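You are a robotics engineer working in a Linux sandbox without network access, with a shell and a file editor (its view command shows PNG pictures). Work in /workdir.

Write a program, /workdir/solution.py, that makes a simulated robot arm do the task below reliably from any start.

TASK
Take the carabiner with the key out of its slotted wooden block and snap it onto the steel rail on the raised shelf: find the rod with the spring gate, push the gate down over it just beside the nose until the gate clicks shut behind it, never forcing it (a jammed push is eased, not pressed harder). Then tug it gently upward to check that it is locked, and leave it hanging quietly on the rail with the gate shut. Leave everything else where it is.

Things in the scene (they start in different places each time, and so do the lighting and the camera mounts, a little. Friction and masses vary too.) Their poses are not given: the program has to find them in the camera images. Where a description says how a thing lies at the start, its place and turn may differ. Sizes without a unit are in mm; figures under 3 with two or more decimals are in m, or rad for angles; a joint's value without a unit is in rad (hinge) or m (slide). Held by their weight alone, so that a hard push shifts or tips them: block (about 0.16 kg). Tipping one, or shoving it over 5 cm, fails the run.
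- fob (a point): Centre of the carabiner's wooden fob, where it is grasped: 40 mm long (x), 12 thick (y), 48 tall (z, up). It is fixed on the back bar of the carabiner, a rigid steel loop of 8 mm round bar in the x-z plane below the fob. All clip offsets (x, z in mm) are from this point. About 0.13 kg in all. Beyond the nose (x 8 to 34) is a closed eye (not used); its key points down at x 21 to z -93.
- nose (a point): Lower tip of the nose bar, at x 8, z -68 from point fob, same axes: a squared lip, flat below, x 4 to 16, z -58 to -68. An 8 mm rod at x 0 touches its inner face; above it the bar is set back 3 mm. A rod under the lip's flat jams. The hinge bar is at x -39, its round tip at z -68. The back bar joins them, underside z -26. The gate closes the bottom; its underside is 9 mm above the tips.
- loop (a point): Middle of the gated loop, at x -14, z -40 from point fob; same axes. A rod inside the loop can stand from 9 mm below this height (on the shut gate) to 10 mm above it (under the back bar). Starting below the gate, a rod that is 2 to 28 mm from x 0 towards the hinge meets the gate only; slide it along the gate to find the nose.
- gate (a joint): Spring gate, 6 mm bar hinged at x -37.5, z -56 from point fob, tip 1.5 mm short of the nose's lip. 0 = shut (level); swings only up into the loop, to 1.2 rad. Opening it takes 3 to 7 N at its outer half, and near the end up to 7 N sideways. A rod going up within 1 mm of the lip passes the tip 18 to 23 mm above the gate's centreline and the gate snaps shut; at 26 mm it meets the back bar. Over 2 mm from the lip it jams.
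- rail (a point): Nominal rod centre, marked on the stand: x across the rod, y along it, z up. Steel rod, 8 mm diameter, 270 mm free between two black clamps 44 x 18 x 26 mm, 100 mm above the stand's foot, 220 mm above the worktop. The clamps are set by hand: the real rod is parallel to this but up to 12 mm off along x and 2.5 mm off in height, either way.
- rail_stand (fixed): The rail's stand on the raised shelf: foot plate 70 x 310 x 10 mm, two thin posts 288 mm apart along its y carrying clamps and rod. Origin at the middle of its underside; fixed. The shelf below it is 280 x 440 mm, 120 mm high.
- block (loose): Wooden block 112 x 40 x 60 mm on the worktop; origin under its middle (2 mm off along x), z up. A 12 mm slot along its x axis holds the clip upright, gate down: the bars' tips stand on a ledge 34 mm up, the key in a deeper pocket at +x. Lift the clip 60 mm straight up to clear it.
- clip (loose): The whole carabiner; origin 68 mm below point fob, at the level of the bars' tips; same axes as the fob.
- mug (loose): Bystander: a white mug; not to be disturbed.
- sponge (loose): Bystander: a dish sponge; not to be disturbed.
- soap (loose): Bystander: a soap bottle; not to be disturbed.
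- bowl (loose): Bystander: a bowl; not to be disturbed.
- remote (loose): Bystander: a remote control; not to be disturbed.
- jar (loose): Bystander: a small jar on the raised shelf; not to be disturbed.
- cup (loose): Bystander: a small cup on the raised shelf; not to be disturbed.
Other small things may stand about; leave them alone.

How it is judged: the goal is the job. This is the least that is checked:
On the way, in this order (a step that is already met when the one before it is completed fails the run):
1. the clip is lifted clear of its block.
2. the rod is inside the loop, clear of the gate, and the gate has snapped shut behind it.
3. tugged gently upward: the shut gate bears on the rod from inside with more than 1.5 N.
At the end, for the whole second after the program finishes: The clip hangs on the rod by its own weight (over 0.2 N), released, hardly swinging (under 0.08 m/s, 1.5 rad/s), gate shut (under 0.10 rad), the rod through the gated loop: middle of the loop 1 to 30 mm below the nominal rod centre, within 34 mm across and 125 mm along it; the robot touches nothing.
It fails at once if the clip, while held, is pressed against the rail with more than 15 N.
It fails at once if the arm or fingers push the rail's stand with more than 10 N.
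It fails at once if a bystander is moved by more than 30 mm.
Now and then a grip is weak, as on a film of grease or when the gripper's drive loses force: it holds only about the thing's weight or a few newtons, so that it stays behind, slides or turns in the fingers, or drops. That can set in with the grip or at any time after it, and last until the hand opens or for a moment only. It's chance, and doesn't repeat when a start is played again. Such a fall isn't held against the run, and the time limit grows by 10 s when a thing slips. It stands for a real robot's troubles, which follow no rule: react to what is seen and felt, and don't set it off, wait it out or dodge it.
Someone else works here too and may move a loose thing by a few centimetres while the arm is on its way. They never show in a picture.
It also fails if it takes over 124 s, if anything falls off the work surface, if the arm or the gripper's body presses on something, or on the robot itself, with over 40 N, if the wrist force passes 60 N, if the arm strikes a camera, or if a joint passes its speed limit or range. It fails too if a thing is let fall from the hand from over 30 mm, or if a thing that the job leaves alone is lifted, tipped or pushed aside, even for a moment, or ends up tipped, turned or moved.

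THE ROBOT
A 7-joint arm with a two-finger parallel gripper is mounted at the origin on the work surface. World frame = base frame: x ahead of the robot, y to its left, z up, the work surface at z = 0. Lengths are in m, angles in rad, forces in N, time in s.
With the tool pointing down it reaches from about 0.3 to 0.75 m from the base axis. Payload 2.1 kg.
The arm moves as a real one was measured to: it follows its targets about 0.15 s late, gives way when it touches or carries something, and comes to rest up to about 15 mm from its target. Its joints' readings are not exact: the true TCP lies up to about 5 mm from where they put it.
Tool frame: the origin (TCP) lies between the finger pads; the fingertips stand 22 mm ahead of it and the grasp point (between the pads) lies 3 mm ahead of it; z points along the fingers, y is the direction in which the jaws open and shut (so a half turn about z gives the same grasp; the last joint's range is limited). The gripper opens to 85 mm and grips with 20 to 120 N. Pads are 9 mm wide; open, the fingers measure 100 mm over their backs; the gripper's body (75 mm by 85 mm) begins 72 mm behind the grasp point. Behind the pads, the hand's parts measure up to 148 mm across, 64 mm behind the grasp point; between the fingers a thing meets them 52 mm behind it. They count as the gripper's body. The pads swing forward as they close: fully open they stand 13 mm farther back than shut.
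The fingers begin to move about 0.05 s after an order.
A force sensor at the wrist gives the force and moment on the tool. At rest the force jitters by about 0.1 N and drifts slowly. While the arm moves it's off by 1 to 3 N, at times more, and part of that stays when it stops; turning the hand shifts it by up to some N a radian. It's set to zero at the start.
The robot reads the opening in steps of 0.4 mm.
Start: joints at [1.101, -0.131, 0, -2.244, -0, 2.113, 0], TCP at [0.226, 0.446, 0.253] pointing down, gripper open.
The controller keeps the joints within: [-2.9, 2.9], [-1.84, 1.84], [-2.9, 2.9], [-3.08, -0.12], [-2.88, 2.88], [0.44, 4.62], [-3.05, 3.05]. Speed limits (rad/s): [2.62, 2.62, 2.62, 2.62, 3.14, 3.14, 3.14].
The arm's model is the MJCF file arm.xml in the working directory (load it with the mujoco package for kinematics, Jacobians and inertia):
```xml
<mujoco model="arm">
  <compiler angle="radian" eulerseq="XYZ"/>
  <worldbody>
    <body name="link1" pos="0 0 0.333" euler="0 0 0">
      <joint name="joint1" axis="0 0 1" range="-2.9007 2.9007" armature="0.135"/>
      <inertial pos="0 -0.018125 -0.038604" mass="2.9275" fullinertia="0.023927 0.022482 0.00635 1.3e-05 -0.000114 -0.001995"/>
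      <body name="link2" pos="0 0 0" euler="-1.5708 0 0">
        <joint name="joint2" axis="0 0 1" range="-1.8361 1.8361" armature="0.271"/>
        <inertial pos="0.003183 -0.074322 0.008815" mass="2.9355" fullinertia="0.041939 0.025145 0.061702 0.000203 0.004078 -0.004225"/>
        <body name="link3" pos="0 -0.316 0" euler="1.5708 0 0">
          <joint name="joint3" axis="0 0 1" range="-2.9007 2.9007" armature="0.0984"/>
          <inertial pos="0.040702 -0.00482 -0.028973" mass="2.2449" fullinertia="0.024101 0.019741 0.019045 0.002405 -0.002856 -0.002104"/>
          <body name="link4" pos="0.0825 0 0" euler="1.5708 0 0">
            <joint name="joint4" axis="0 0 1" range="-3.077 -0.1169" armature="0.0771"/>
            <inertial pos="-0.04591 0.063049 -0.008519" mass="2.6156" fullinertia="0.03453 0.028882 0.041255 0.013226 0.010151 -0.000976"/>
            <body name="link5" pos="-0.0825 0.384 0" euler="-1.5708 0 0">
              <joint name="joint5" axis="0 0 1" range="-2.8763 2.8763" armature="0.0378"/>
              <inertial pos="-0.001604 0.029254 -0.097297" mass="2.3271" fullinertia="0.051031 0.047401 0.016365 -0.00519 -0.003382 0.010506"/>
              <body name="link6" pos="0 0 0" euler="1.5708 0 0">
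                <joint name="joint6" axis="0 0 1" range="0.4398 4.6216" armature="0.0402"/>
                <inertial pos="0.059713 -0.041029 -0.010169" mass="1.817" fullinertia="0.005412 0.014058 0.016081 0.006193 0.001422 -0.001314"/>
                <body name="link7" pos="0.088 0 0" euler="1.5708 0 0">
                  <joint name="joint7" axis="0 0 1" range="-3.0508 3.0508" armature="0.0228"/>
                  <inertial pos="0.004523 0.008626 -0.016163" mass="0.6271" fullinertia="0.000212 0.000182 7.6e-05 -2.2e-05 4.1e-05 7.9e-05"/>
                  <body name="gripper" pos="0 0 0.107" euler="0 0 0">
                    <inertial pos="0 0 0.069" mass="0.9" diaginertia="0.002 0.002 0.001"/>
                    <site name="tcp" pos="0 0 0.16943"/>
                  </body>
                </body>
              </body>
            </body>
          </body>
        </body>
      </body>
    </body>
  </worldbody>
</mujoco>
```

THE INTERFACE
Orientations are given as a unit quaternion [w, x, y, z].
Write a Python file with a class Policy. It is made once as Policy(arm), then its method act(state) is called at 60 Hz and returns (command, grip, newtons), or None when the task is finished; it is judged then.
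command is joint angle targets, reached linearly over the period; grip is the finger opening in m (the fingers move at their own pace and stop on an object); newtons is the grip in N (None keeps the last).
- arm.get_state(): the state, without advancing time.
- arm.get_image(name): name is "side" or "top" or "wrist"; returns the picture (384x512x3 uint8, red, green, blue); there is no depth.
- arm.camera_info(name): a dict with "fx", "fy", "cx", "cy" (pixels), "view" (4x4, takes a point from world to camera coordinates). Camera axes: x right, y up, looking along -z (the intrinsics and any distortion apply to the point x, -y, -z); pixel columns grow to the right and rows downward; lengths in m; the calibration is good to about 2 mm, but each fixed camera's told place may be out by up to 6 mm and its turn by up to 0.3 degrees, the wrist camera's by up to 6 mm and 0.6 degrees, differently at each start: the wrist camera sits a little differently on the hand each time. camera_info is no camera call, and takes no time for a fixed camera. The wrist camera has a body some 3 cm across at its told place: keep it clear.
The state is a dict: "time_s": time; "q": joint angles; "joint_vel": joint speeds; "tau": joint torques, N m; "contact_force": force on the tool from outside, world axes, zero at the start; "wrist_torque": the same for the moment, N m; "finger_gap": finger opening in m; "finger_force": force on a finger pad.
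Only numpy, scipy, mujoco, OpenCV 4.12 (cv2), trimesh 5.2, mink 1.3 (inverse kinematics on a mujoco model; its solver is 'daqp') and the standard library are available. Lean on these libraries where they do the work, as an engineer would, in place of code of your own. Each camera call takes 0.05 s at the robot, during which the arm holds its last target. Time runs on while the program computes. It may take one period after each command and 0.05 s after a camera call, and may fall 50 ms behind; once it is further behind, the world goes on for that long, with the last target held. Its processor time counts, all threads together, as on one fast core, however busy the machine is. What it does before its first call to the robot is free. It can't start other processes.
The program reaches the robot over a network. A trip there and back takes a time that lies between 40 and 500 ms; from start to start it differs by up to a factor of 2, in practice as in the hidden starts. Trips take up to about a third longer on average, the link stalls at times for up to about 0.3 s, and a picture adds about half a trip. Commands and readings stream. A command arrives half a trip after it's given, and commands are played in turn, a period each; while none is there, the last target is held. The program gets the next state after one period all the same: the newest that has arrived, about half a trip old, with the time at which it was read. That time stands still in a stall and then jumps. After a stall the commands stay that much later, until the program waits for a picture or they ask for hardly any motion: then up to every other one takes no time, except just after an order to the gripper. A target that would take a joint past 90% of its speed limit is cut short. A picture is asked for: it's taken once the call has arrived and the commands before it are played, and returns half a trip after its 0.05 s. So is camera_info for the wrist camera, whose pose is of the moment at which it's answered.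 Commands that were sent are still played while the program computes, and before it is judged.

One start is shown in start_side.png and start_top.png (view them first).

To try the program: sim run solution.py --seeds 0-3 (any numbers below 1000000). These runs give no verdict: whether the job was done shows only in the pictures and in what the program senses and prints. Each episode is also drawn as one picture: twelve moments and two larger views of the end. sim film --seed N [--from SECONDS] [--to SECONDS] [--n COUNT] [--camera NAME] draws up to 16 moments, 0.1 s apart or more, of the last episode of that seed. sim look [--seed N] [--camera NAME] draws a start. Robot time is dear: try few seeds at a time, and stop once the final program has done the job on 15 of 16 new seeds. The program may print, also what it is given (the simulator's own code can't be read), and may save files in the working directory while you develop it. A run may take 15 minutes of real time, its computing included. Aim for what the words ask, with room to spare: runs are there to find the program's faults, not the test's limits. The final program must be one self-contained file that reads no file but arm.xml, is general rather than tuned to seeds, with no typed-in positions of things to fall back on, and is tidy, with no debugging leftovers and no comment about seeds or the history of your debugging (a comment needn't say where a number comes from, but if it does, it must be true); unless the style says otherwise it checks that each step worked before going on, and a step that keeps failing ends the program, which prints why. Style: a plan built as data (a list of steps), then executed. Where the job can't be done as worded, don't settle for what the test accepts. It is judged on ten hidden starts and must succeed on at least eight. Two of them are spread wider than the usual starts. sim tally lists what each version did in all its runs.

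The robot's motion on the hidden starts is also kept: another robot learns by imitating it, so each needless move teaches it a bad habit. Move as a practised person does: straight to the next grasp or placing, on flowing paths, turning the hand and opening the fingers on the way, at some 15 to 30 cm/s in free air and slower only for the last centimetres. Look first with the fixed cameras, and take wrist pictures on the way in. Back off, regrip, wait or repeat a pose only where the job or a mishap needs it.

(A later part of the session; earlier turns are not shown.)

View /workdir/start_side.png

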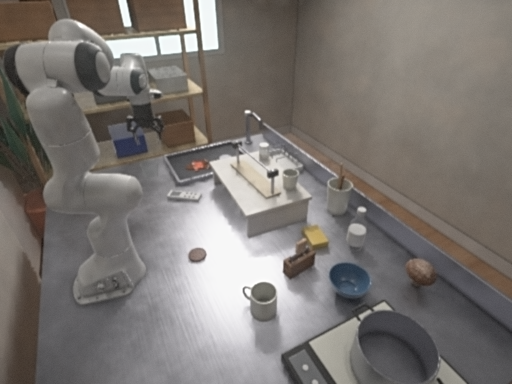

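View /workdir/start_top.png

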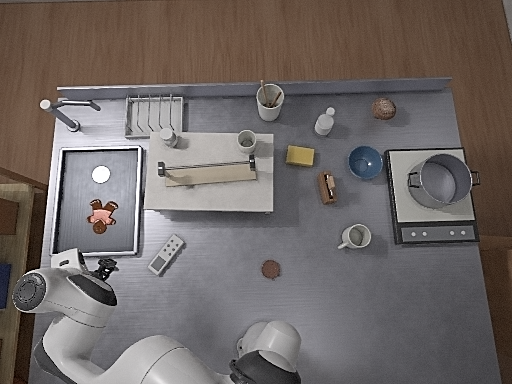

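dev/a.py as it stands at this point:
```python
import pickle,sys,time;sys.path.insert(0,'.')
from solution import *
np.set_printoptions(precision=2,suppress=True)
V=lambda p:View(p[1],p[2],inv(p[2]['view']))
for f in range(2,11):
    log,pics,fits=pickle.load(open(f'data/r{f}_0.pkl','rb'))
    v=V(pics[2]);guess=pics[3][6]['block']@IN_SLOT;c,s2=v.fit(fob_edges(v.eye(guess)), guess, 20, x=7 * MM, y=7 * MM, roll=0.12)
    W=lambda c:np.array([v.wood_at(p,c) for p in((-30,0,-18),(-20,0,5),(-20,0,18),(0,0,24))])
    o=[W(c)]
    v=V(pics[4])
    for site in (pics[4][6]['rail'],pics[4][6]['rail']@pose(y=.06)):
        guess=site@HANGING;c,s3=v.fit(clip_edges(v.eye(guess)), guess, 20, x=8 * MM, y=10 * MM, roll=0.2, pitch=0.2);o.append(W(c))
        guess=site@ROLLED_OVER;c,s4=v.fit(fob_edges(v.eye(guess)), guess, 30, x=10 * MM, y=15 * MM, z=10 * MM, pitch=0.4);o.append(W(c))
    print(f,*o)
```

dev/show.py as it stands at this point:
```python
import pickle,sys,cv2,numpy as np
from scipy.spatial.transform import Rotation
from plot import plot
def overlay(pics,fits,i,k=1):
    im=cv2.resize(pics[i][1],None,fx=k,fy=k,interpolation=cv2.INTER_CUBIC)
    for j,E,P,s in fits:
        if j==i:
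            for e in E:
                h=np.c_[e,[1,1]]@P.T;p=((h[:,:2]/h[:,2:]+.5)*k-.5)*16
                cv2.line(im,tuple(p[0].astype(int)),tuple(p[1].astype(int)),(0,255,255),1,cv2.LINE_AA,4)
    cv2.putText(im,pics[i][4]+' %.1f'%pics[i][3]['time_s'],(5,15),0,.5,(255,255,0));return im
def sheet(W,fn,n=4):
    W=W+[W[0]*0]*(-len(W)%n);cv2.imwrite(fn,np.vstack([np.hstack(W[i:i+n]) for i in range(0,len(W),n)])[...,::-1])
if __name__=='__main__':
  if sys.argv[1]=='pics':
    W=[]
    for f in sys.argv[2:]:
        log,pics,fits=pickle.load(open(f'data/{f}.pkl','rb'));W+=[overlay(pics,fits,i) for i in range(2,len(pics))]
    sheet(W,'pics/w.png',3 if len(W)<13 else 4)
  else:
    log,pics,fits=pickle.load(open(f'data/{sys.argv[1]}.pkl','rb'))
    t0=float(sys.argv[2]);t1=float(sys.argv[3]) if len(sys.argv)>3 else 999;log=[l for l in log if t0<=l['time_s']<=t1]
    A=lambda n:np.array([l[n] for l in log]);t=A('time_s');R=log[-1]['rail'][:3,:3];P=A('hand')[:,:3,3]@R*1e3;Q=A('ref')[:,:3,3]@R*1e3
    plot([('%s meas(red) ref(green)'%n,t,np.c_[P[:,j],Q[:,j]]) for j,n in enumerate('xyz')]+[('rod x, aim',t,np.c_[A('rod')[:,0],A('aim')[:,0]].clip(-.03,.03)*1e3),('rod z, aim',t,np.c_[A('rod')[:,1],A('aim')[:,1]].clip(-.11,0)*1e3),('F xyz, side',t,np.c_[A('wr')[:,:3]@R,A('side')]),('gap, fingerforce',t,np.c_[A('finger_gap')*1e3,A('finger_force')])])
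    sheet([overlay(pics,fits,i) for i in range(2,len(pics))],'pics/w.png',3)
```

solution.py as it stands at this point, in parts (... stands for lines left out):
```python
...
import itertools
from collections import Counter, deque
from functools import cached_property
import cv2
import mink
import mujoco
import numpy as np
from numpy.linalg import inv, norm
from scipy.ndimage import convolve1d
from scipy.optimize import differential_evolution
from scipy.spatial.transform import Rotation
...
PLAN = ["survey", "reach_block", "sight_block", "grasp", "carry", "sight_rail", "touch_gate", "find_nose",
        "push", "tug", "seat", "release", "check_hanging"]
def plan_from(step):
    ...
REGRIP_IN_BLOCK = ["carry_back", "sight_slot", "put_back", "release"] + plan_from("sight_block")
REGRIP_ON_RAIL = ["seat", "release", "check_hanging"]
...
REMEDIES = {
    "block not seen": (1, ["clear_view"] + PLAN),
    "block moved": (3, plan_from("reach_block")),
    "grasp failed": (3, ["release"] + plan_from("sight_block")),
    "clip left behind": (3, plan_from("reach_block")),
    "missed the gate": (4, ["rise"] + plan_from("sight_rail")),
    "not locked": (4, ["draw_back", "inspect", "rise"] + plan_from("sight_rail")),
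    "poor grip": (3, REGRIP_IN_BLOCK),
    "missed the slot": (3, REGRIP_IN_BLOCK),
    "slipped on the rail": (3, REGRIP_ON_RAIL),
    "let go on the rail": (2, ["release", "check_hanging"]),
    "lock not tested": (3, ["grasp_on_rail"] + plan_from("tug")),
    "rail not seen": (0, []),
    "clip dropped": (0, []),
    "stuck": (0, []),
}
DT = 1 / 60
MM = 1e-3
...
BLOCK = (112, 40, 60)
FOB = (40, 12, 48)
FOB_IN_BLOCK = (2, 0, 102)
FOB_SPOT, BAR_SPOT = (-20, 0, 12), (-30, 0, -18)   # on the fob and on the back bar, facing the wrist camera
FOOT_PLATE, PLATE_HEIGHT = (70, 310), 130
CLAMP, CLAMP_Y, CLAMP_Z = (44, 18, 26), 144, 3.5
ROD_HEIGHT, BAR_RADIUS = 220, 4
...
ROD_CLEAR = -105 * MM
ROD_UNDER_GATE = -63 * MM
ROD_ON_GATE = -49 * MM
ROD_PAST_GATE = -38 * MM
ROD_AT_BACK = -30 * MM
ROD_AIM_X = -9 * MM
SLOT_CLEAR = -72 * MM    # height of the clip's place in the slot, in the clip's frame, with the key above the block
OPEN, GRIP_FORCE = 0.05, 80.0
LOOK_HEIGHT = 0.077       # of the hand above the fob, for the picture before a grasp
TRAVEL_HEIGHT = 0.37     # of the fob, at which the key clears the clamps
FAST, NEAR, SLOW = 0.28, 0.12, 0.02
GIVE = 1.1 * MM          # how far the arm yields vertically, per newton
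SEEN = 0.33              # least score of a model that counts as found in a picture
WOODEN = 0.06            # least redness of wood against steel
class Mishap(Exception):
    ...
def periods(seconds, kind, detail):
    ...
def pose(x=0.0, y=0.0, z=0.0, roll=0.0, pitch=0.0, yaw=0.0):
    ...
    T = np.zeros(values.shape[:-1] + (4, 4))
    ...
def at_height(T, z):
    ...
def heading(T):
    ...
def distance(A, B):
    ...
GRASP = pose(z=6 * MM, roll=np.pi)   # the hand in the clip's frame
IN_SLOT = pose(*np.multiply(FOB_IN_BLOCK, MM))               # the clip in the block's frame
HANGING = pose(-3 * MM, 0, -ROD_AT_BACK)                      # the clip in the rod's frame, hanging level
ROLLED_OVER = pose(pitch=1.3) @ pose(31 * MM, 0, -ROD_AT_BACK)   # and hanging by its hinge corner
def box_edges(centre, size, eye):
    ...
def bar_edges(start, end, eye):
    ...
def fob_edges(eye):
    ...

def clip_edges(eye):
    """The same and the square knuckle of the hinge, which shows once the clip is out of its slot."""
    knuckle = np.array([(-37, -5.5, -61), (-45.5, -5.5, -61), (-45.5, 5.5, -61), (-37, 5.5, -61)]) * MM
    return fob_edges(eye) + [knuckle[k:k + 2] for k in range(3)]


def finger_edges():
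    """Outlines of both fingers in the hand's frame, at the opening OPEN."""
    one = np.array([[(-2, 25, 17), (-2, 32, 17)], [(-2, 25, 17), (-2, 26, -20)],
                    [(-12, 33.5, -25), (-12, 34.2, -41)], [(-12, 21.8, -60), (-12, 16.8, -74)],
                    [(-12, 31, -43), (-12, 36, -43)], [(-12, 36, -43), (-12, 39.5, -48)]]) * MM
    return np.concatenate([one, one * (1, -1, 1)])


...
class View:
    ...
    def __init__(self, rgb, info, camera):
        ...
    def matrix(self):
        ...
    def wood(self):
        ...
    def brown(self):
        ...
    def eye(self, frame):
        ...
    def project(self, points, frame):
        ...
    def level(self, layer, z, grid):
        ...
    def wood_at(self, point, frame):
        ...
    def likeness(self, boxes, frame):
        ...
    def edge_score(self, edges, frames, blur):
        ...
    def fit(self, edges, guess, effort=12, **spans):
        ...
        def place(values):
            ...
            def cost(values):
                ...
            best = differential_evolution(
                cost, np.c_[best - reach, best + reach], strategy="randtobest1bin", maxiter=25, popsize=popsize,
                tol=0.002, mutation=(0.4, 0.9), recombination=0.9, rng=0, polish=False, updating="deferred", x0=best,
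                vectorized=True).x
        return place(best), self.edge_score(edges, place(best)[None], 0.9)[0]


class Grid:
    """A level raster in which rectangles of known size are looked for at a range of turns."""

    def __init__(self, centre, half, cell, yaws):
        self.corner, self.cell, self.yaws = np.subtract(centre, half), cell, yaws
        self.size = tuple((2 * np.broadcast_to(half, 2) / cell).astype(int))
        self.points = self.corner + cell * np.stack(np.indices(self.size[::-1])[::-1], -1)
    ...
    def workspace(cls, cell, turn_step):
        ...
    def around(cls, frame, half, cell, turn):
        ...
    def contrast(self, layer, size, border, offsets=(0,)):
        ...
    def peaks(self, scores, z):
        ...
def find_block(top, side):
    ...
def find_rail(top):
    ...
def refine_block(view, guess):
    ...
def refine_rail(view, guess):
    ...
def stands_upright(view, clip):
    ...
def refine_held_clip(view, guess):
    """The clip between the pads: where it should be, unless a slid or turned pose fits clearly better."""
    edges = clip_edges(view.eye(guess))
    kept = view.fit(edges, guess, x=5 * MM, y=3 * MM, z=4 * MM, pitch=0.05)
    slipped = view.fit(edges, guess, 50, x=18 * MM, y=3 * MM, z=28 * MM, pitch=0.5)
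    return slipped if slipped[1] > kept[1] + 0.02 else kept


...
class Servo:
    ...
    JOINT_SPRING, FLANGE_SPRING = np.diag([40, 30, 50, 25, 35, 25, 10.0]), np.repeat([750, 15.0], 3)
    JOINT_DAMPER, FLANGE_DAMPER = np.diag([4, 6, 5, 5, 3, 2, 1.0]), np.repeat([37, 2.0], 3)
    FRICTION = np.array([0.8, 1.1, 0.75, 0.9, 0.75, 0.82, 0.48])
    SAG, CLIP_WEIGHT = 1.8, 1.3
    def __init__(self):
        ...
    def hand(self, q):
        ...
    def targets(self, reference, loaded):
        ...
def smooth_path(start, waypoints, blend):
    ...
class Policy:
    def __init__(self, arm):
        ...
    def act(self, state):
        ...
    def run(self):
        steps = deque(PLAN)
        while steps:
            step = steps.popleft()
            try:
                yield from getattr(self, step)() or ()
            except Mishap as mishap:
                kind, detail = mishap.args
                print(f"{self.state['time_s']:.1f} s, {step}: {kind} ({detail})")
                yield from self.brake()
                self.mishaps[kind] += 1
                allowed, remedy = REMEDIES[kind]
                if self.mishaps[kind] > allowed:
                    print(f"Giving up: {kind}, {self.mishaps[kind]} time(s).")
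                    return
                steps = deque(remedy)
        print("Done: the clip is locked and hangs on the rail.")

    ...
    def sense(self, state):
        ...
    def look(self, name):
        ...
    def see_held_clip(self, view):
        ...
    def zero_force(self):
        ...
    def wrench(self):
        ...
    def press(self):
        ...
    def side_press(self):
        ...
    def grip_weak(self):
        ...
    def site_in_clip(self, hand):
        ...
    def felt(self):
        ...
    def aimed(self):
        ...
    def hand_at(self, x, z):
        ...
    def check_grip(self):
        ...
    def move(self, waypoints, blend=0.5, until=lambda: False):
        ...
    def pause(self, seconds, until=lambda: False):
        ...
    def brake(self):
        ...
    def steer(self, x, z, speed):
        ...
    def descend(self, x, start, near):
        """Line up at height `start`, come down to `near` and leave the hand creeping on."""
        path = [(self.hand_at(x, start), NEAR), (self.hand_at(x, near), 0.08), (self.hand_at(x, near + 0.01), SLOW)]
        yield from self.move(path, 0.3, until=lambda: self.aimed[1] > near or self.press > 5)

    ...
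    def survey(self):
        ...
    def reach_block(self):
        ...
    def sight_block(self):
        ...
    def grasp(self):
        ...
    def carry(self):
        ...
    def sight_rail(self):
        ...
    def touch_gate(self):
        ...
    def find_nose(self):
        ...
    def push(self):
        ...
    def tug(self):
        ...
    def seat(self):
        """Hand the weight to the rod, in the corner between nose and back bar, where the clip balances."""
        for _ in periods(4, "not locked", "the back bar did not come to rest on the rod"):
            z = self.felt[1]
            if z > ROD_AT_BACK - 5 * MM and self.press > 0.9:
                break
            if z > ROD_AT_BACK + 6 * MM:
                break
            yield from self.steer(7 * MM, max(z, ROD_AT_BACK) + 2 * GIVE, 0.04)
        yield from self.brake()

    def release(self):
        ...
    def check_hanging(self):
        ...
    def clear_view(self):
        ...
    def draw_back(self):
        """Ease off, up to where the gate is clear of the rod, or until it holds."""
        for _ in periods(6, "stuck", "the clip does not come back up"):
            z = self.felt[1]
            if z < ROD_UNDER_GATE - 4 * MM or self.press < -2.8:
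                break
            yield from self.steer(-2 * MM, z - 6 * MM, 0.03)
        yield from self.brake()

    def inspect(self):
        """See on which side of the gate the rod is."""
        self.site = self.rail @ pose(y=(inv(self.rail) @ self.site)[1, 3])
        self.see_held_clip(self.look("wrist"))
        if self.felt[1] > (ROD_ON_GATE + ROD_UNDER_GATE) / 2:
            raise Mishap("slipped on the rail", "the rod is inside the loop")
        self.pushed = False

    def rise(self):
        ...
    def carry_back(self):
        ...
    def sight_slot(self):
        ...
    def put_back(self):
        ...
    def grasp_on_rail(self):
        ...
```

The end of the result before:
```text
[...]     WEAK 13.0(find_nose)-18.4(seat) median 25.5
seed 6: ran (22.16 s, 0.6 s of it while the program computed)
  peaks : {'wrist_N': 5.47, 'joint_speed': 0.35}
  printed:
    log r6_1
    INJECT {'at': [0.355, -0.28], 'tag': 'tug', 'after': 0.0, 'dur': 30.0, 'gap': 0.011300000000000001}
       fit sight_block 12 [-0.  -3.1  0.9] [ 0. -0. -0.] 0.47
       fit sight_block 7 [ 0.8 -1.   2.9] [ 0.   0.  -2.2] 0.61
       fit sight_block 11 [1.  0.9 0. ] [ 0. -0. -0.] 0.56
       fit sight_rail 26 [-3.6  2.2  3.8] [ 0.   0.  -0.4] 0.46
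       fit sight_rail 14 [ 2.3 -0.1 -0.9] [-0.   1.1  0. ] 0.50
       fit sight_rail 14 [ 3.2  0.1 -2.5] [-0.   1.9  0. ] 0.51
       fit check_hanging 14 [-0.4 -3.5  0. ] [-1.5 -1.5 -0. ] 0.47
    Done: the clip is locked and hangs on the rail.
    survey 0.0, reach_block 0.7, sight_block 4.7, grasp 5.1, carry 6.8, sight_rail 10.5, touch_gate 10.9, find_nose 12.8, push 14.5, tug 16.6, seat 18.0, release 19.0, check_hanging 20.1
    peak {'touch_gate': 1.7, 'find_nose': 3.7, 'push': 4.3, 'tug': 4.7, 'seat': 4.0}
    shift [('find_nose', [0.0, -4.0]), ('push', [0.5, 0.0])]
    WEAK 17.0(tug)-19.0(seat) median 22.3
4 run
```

```bash
cd /workdir; python dev/show.py r4_1 9 24;  cat > dev/a.py <<'E'
import pickle,numpy as np
from show import *
log,pics,fits=pickle.load(open(f'data/r4_1.pkl','rb'))
F=[f for k,f in enumerate(fits) if not(k+1<len(fits) and len(f[1])==14 and len(fits[k+1][1])==14 and fits[k+1][0]==f[0])]
W=[x[300:1150,660:1000] for i in (3,4,5) for x in(overlay(pics,[],i,3),overlay(pics,F,i,3))]
cv2.imwrite('pics/z2.png',np.hstack(W)[...,::-1])
E
python dev/a.py
```

View /workdir/pics/z2.png

View /workdir/pics/z.png

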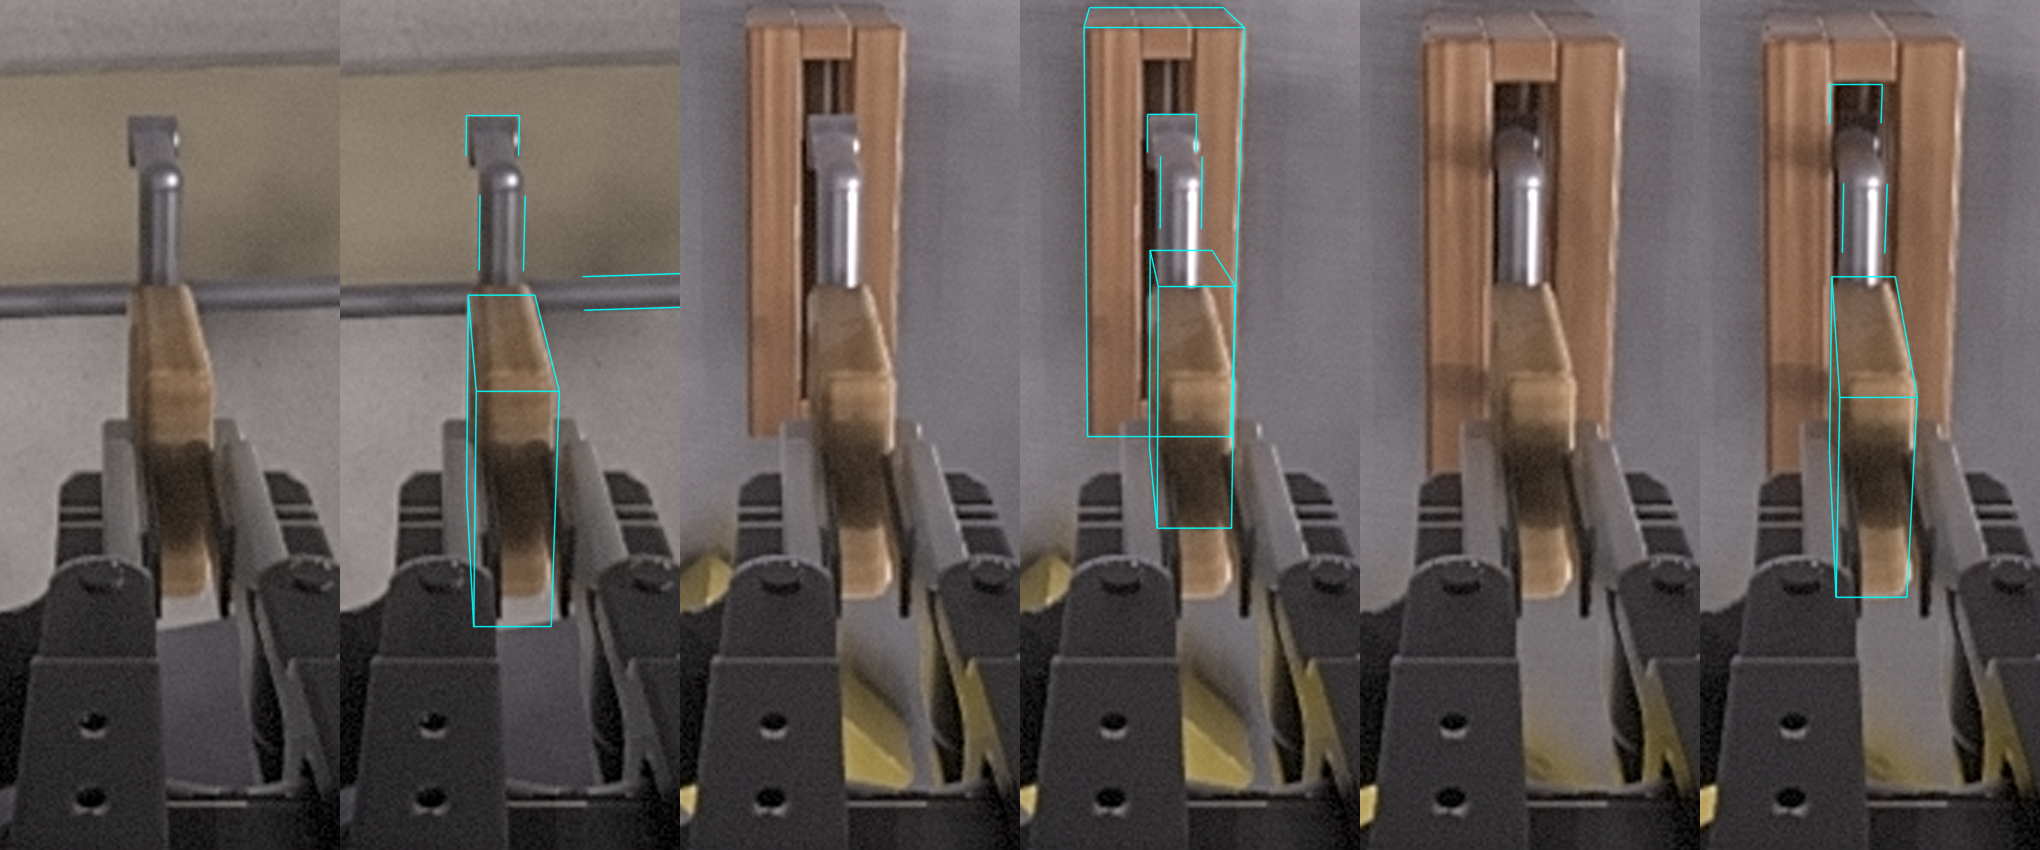

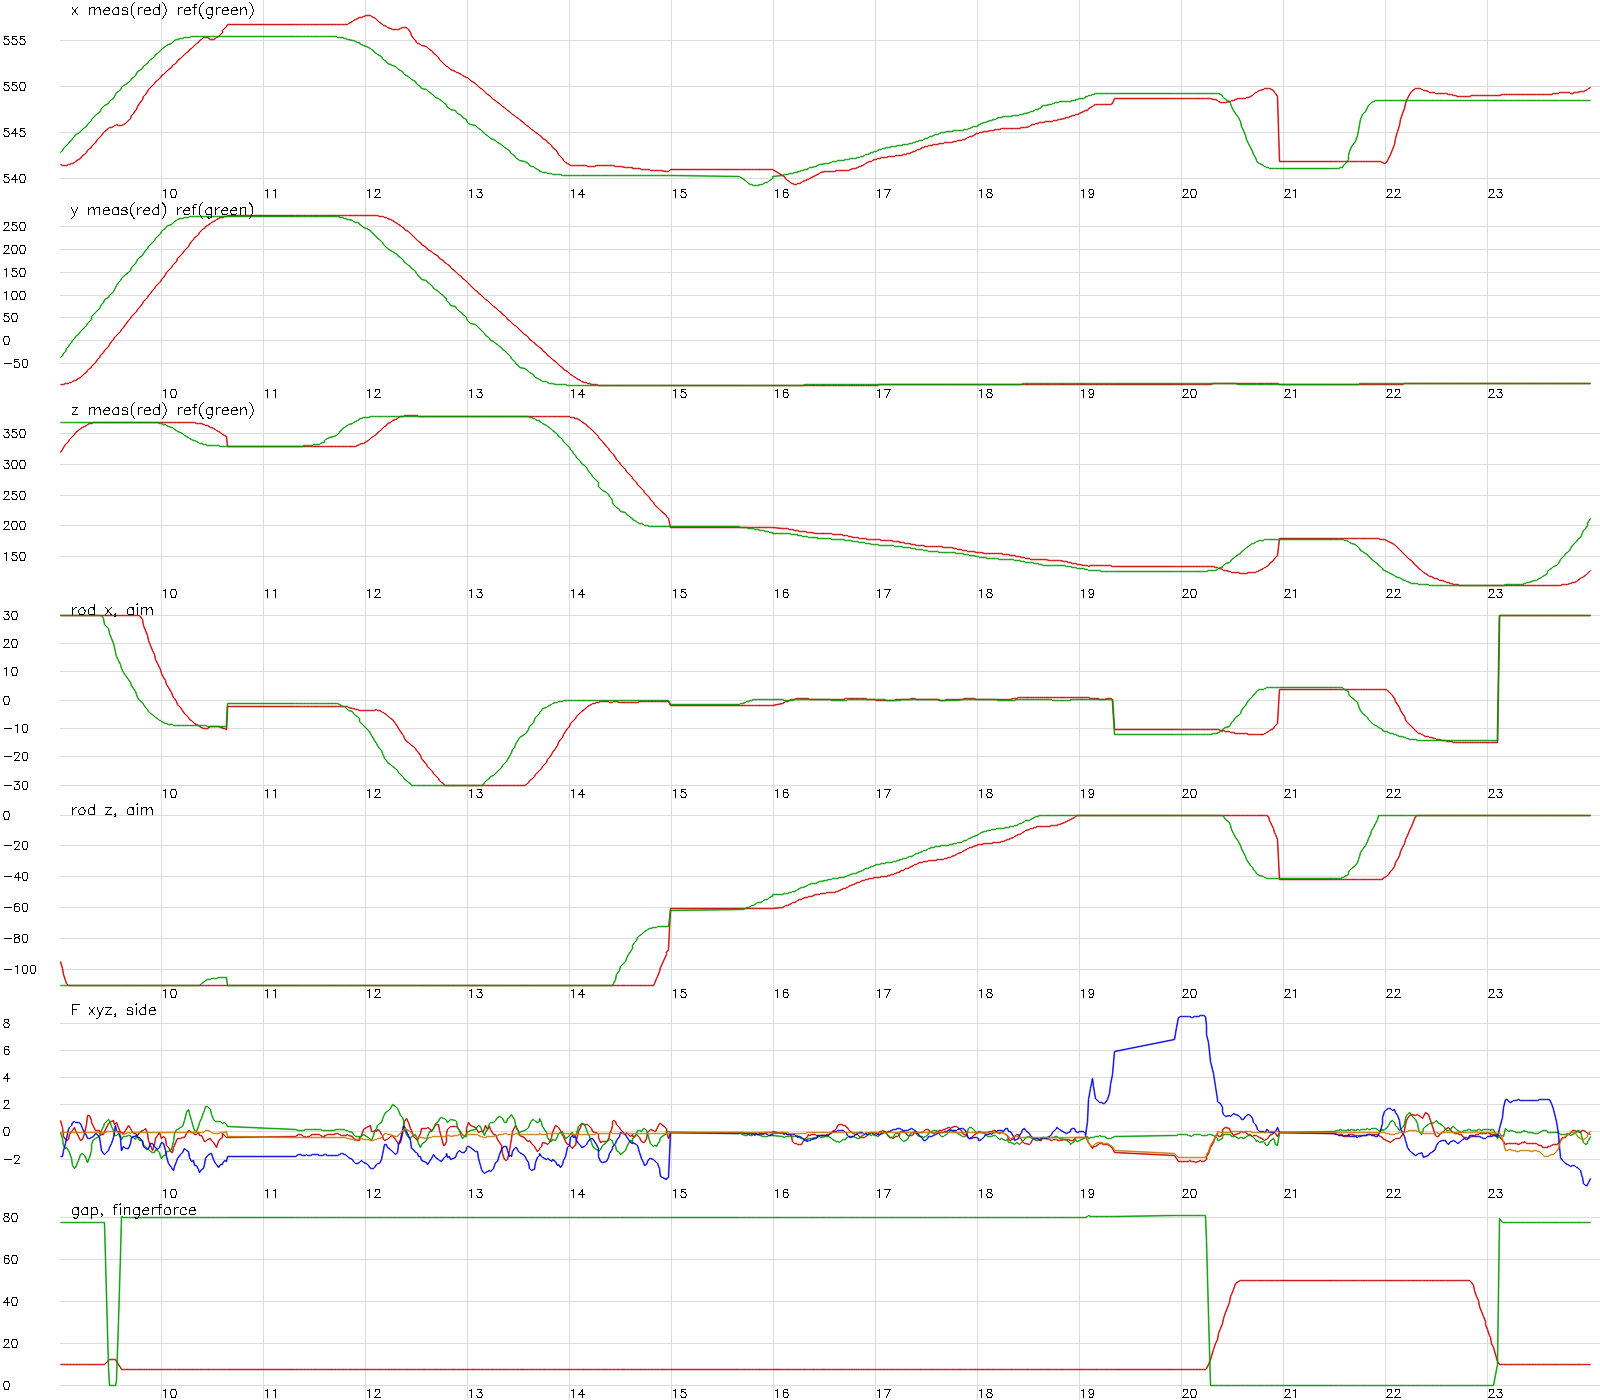

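```bash
cd /workdir; python - <<'E'
s=open('solution.py').read()
def rep(a,b):
    global s
    assert a in s,a
    s=s.replace(a,b)
a=s.index('    def fit(');b=s.index('class Grid')
s=s[:a]+'''    def spot_score(self, spots, frames):
        """For each frame, 0 to 1: the share of a model's (x, y, z, is wood) spots that show as they should."""
        h = np.c_[spots[:, :3] * MM, np.ones(len(spots))] @ (self.matrix @ frames).transpose(0, 2, 1)
        wood = cv2.remap(self.wood, (h[..., :2] / h[..., 2:]).astype(np.float32), None, cv2.INTER_LINEAR)
        return 1 - abs(np.clip(wood / WOODEN - 0.5, 0, 1) - spots[:, 3]).mean(1)

    def fit(self, edges, guess, effort=12, spots=None, **spans):
        """The pose, within +-spans of `guess`, that lays a model's edges on the picture's; and its score."""
        edges, limits = np.array(edges), np.array(list(spans.values()))

        def place(values):
            return guess @ pose(**dict(zip(spans, values)))

        def score(frames, blur):
            return self.edge_score(edges, frames, blur) * (1 if spots is None else self.spot_score(spots, frames))

        best = np.zeros(len(spans))
        for blur, reach, popsize in ((2.0, limits, effort), (0.9, limits / 4, 8)):
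            best = differential_evolution(
                lambda values: 0.02 * ((values.T / limits) ** 2).sum(1) - score(place(values), blur),
                np.c_[best - reach, best + reach], x0=best, strategy="randtobest1bin", maxiter=25, popsize=popsize,
                tol=0.002, mutation=(0.4, 0.9), recombination=0.9, rng=0, polish=False, updating="deferred",
                vectorized=True).x
        return place(best), score(place(best)[None], 0.9)[0]


'''+s[b:]
rep('''def finger_edges(''','''# Spots (x, y, z, is wood) along the clip's top, either side of where the fob begins and ends.
CLIP_SPOTS = np.array([(x, y, z, wood) for y in (-1.5, 1.5) for x, z, wood in (
    (-34, -18, 0), (-25, -18, 0), (-22, -18, 0), (-20, -15, 1), (-20, -8, 1), (-20, 10, 1),
    (0, 24, 1), (14, 24, 1), (17.5, 24, 1), (21, 24, 0), (24, 24, 0))])


def finger_edges(''')
rep('''    kept = view.fit(edges, guess, x=5 * MM, y=3 * MM, z=4 * MM, pitch=0.05)
    slipped = view.fit(edges, guess, 50, x=18 * MM, y=3 * MM, z=28 * MM, pitch=0.5)''','''    kept = view.fit(edges, guess, 12, CLIP_SPOTS, x=5 * MM, y=3 * MM, z=4 * MM, pitch=0.05)
    slipped = view.fit(edges, guess, 50, CLIP_SPOTS, x=14 * MM, y=3 * MM, z=38 * MM, pitch=0.55)''')
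rep('''        path = [(self.hand_at(x, start), NEAR), (self''','''        if self.aimed[1] > near - 5 * MM:
            yield from self.move([(self.hand_at(x, start), NEAR)], 0.3)
        path = [(self.hand_at(x, start), NEAR), (self''')
rep('''        yield from self.brake()
        self.see_held_clip(self.look("wrist"))
        if self.felt[1] < -15''','''        for _ in range(12):
            yield from self.steer(0, z + GIVE, 0.05)
        yield from self.brake()
        self.see_held_clip(self.look("wrist"))
        if self.felt[1] < -15''')
rep("if z < ROD_UNDER_GATE - 4 * MM or","if z < ROD_UNDER_GATE - 6 * MM or")
rep("> (ROD_ON_GATE + ROD_UNDER_GATE) / 2:","> ROD_ON_GATE - 10 * MM:")
open('solution.py','w').write(s)
E
cat > dev/held.py <<'E'
import pickle,sys,time;sys.path.insert(0,'.')
from solution import *
from show import overlay,sheet
np.set_printoptions(precision=2,suppress=True)
V=lambda p:View(p[1],p[2],inv(p[2]['view']))
W=[]
for a in sys.argv[1:]:
    f,I=a.split(':');d=pickle.load(open(f'data/{f}.pkl','rb'));pics=d[1]
    for i in map(int,I.split(',')):
        v=V(pics[i]);hand=pics[i][6]['hand'] if len(pics[i])>6 else Servo().hand(pics[i][3]['q']);g=hand@inv(GRASP);t=time.process_time()
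        c,s=refine_held_clip(v,g);t=time.process_time()-t;d=inv(g)@c
        print(f,i,d[:3,3]*1e3,np.array([np.degrees(d[0,2]),s,v.spot_score(CLIP_SPOTS,c[None])[0],t]))
        W.append(overlay(pics,[(i,clip_edges(v.eye(g)),v.matrix@c,0)],i,2)[200:,450:650])
sheet(W,'pics/z2.png',10)
E
python dev/held.py r4_1:3,4,5 ex3_559:3,7,8,9 r{2,3,4,5,6,7,8,9,10}_0:3
```

View /workdir/pics/z2.png

```text
r4_1 3 [  1.62   1.26 -33.26] [-0.04  0.46  1.    0.12]
r4_1 4 [  0.22   1.11 -29.71] [-0.07  0.49  1.    0.12]
r4_1 5 [  1.92   1.79 -34.79] [8.5  0.47 1.   0.11]
ex3_559 3 [-3.32  3.16  4.73] [3.41 0.57 1.   0.14]
ex3_559 7 [-1.75  2.06  8.44] [-13.12   0.49   1.     0.13]
ex3_559 8 [-1.87  1.97  8.81] [-13.17   0.49   1.     0.13]
ex3_559 9 [-1.93  1.92  8.82] [-13.21   0.49   1.     0.12]
r2_0 3 [-0.76  1.58  2.91] [0.29 0.48 1.   0.11]
r3_0 3 [ 1.59 -1.14  2.02] [0.08 0.49 1.   0.13]
r4_0 3 [1.89 1.58 0.25] [-0.26  0.48  1.    0.11]
r5_0 3 [ 0.75  0.65 -0.48] [0.8  0.49 1.   0.12]
r6_0 3 [ 0.99 -0.11  2.28] [0.2  0.47 1.   0.12]
r7_0 3 [2.42 0.43 2.54] [-0.13  0.51  1.    0.12]
r8_0 3 [2.42 0.45 2.09] [1.25 0.46 1.   0.12]
r9_0 3 [1.7  0.43 1.95] [1.35 0.45 1.   0.12]
r10_0 3 [2.26 0.79 1.24] [0.21 0.56 1.   0.13]
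```

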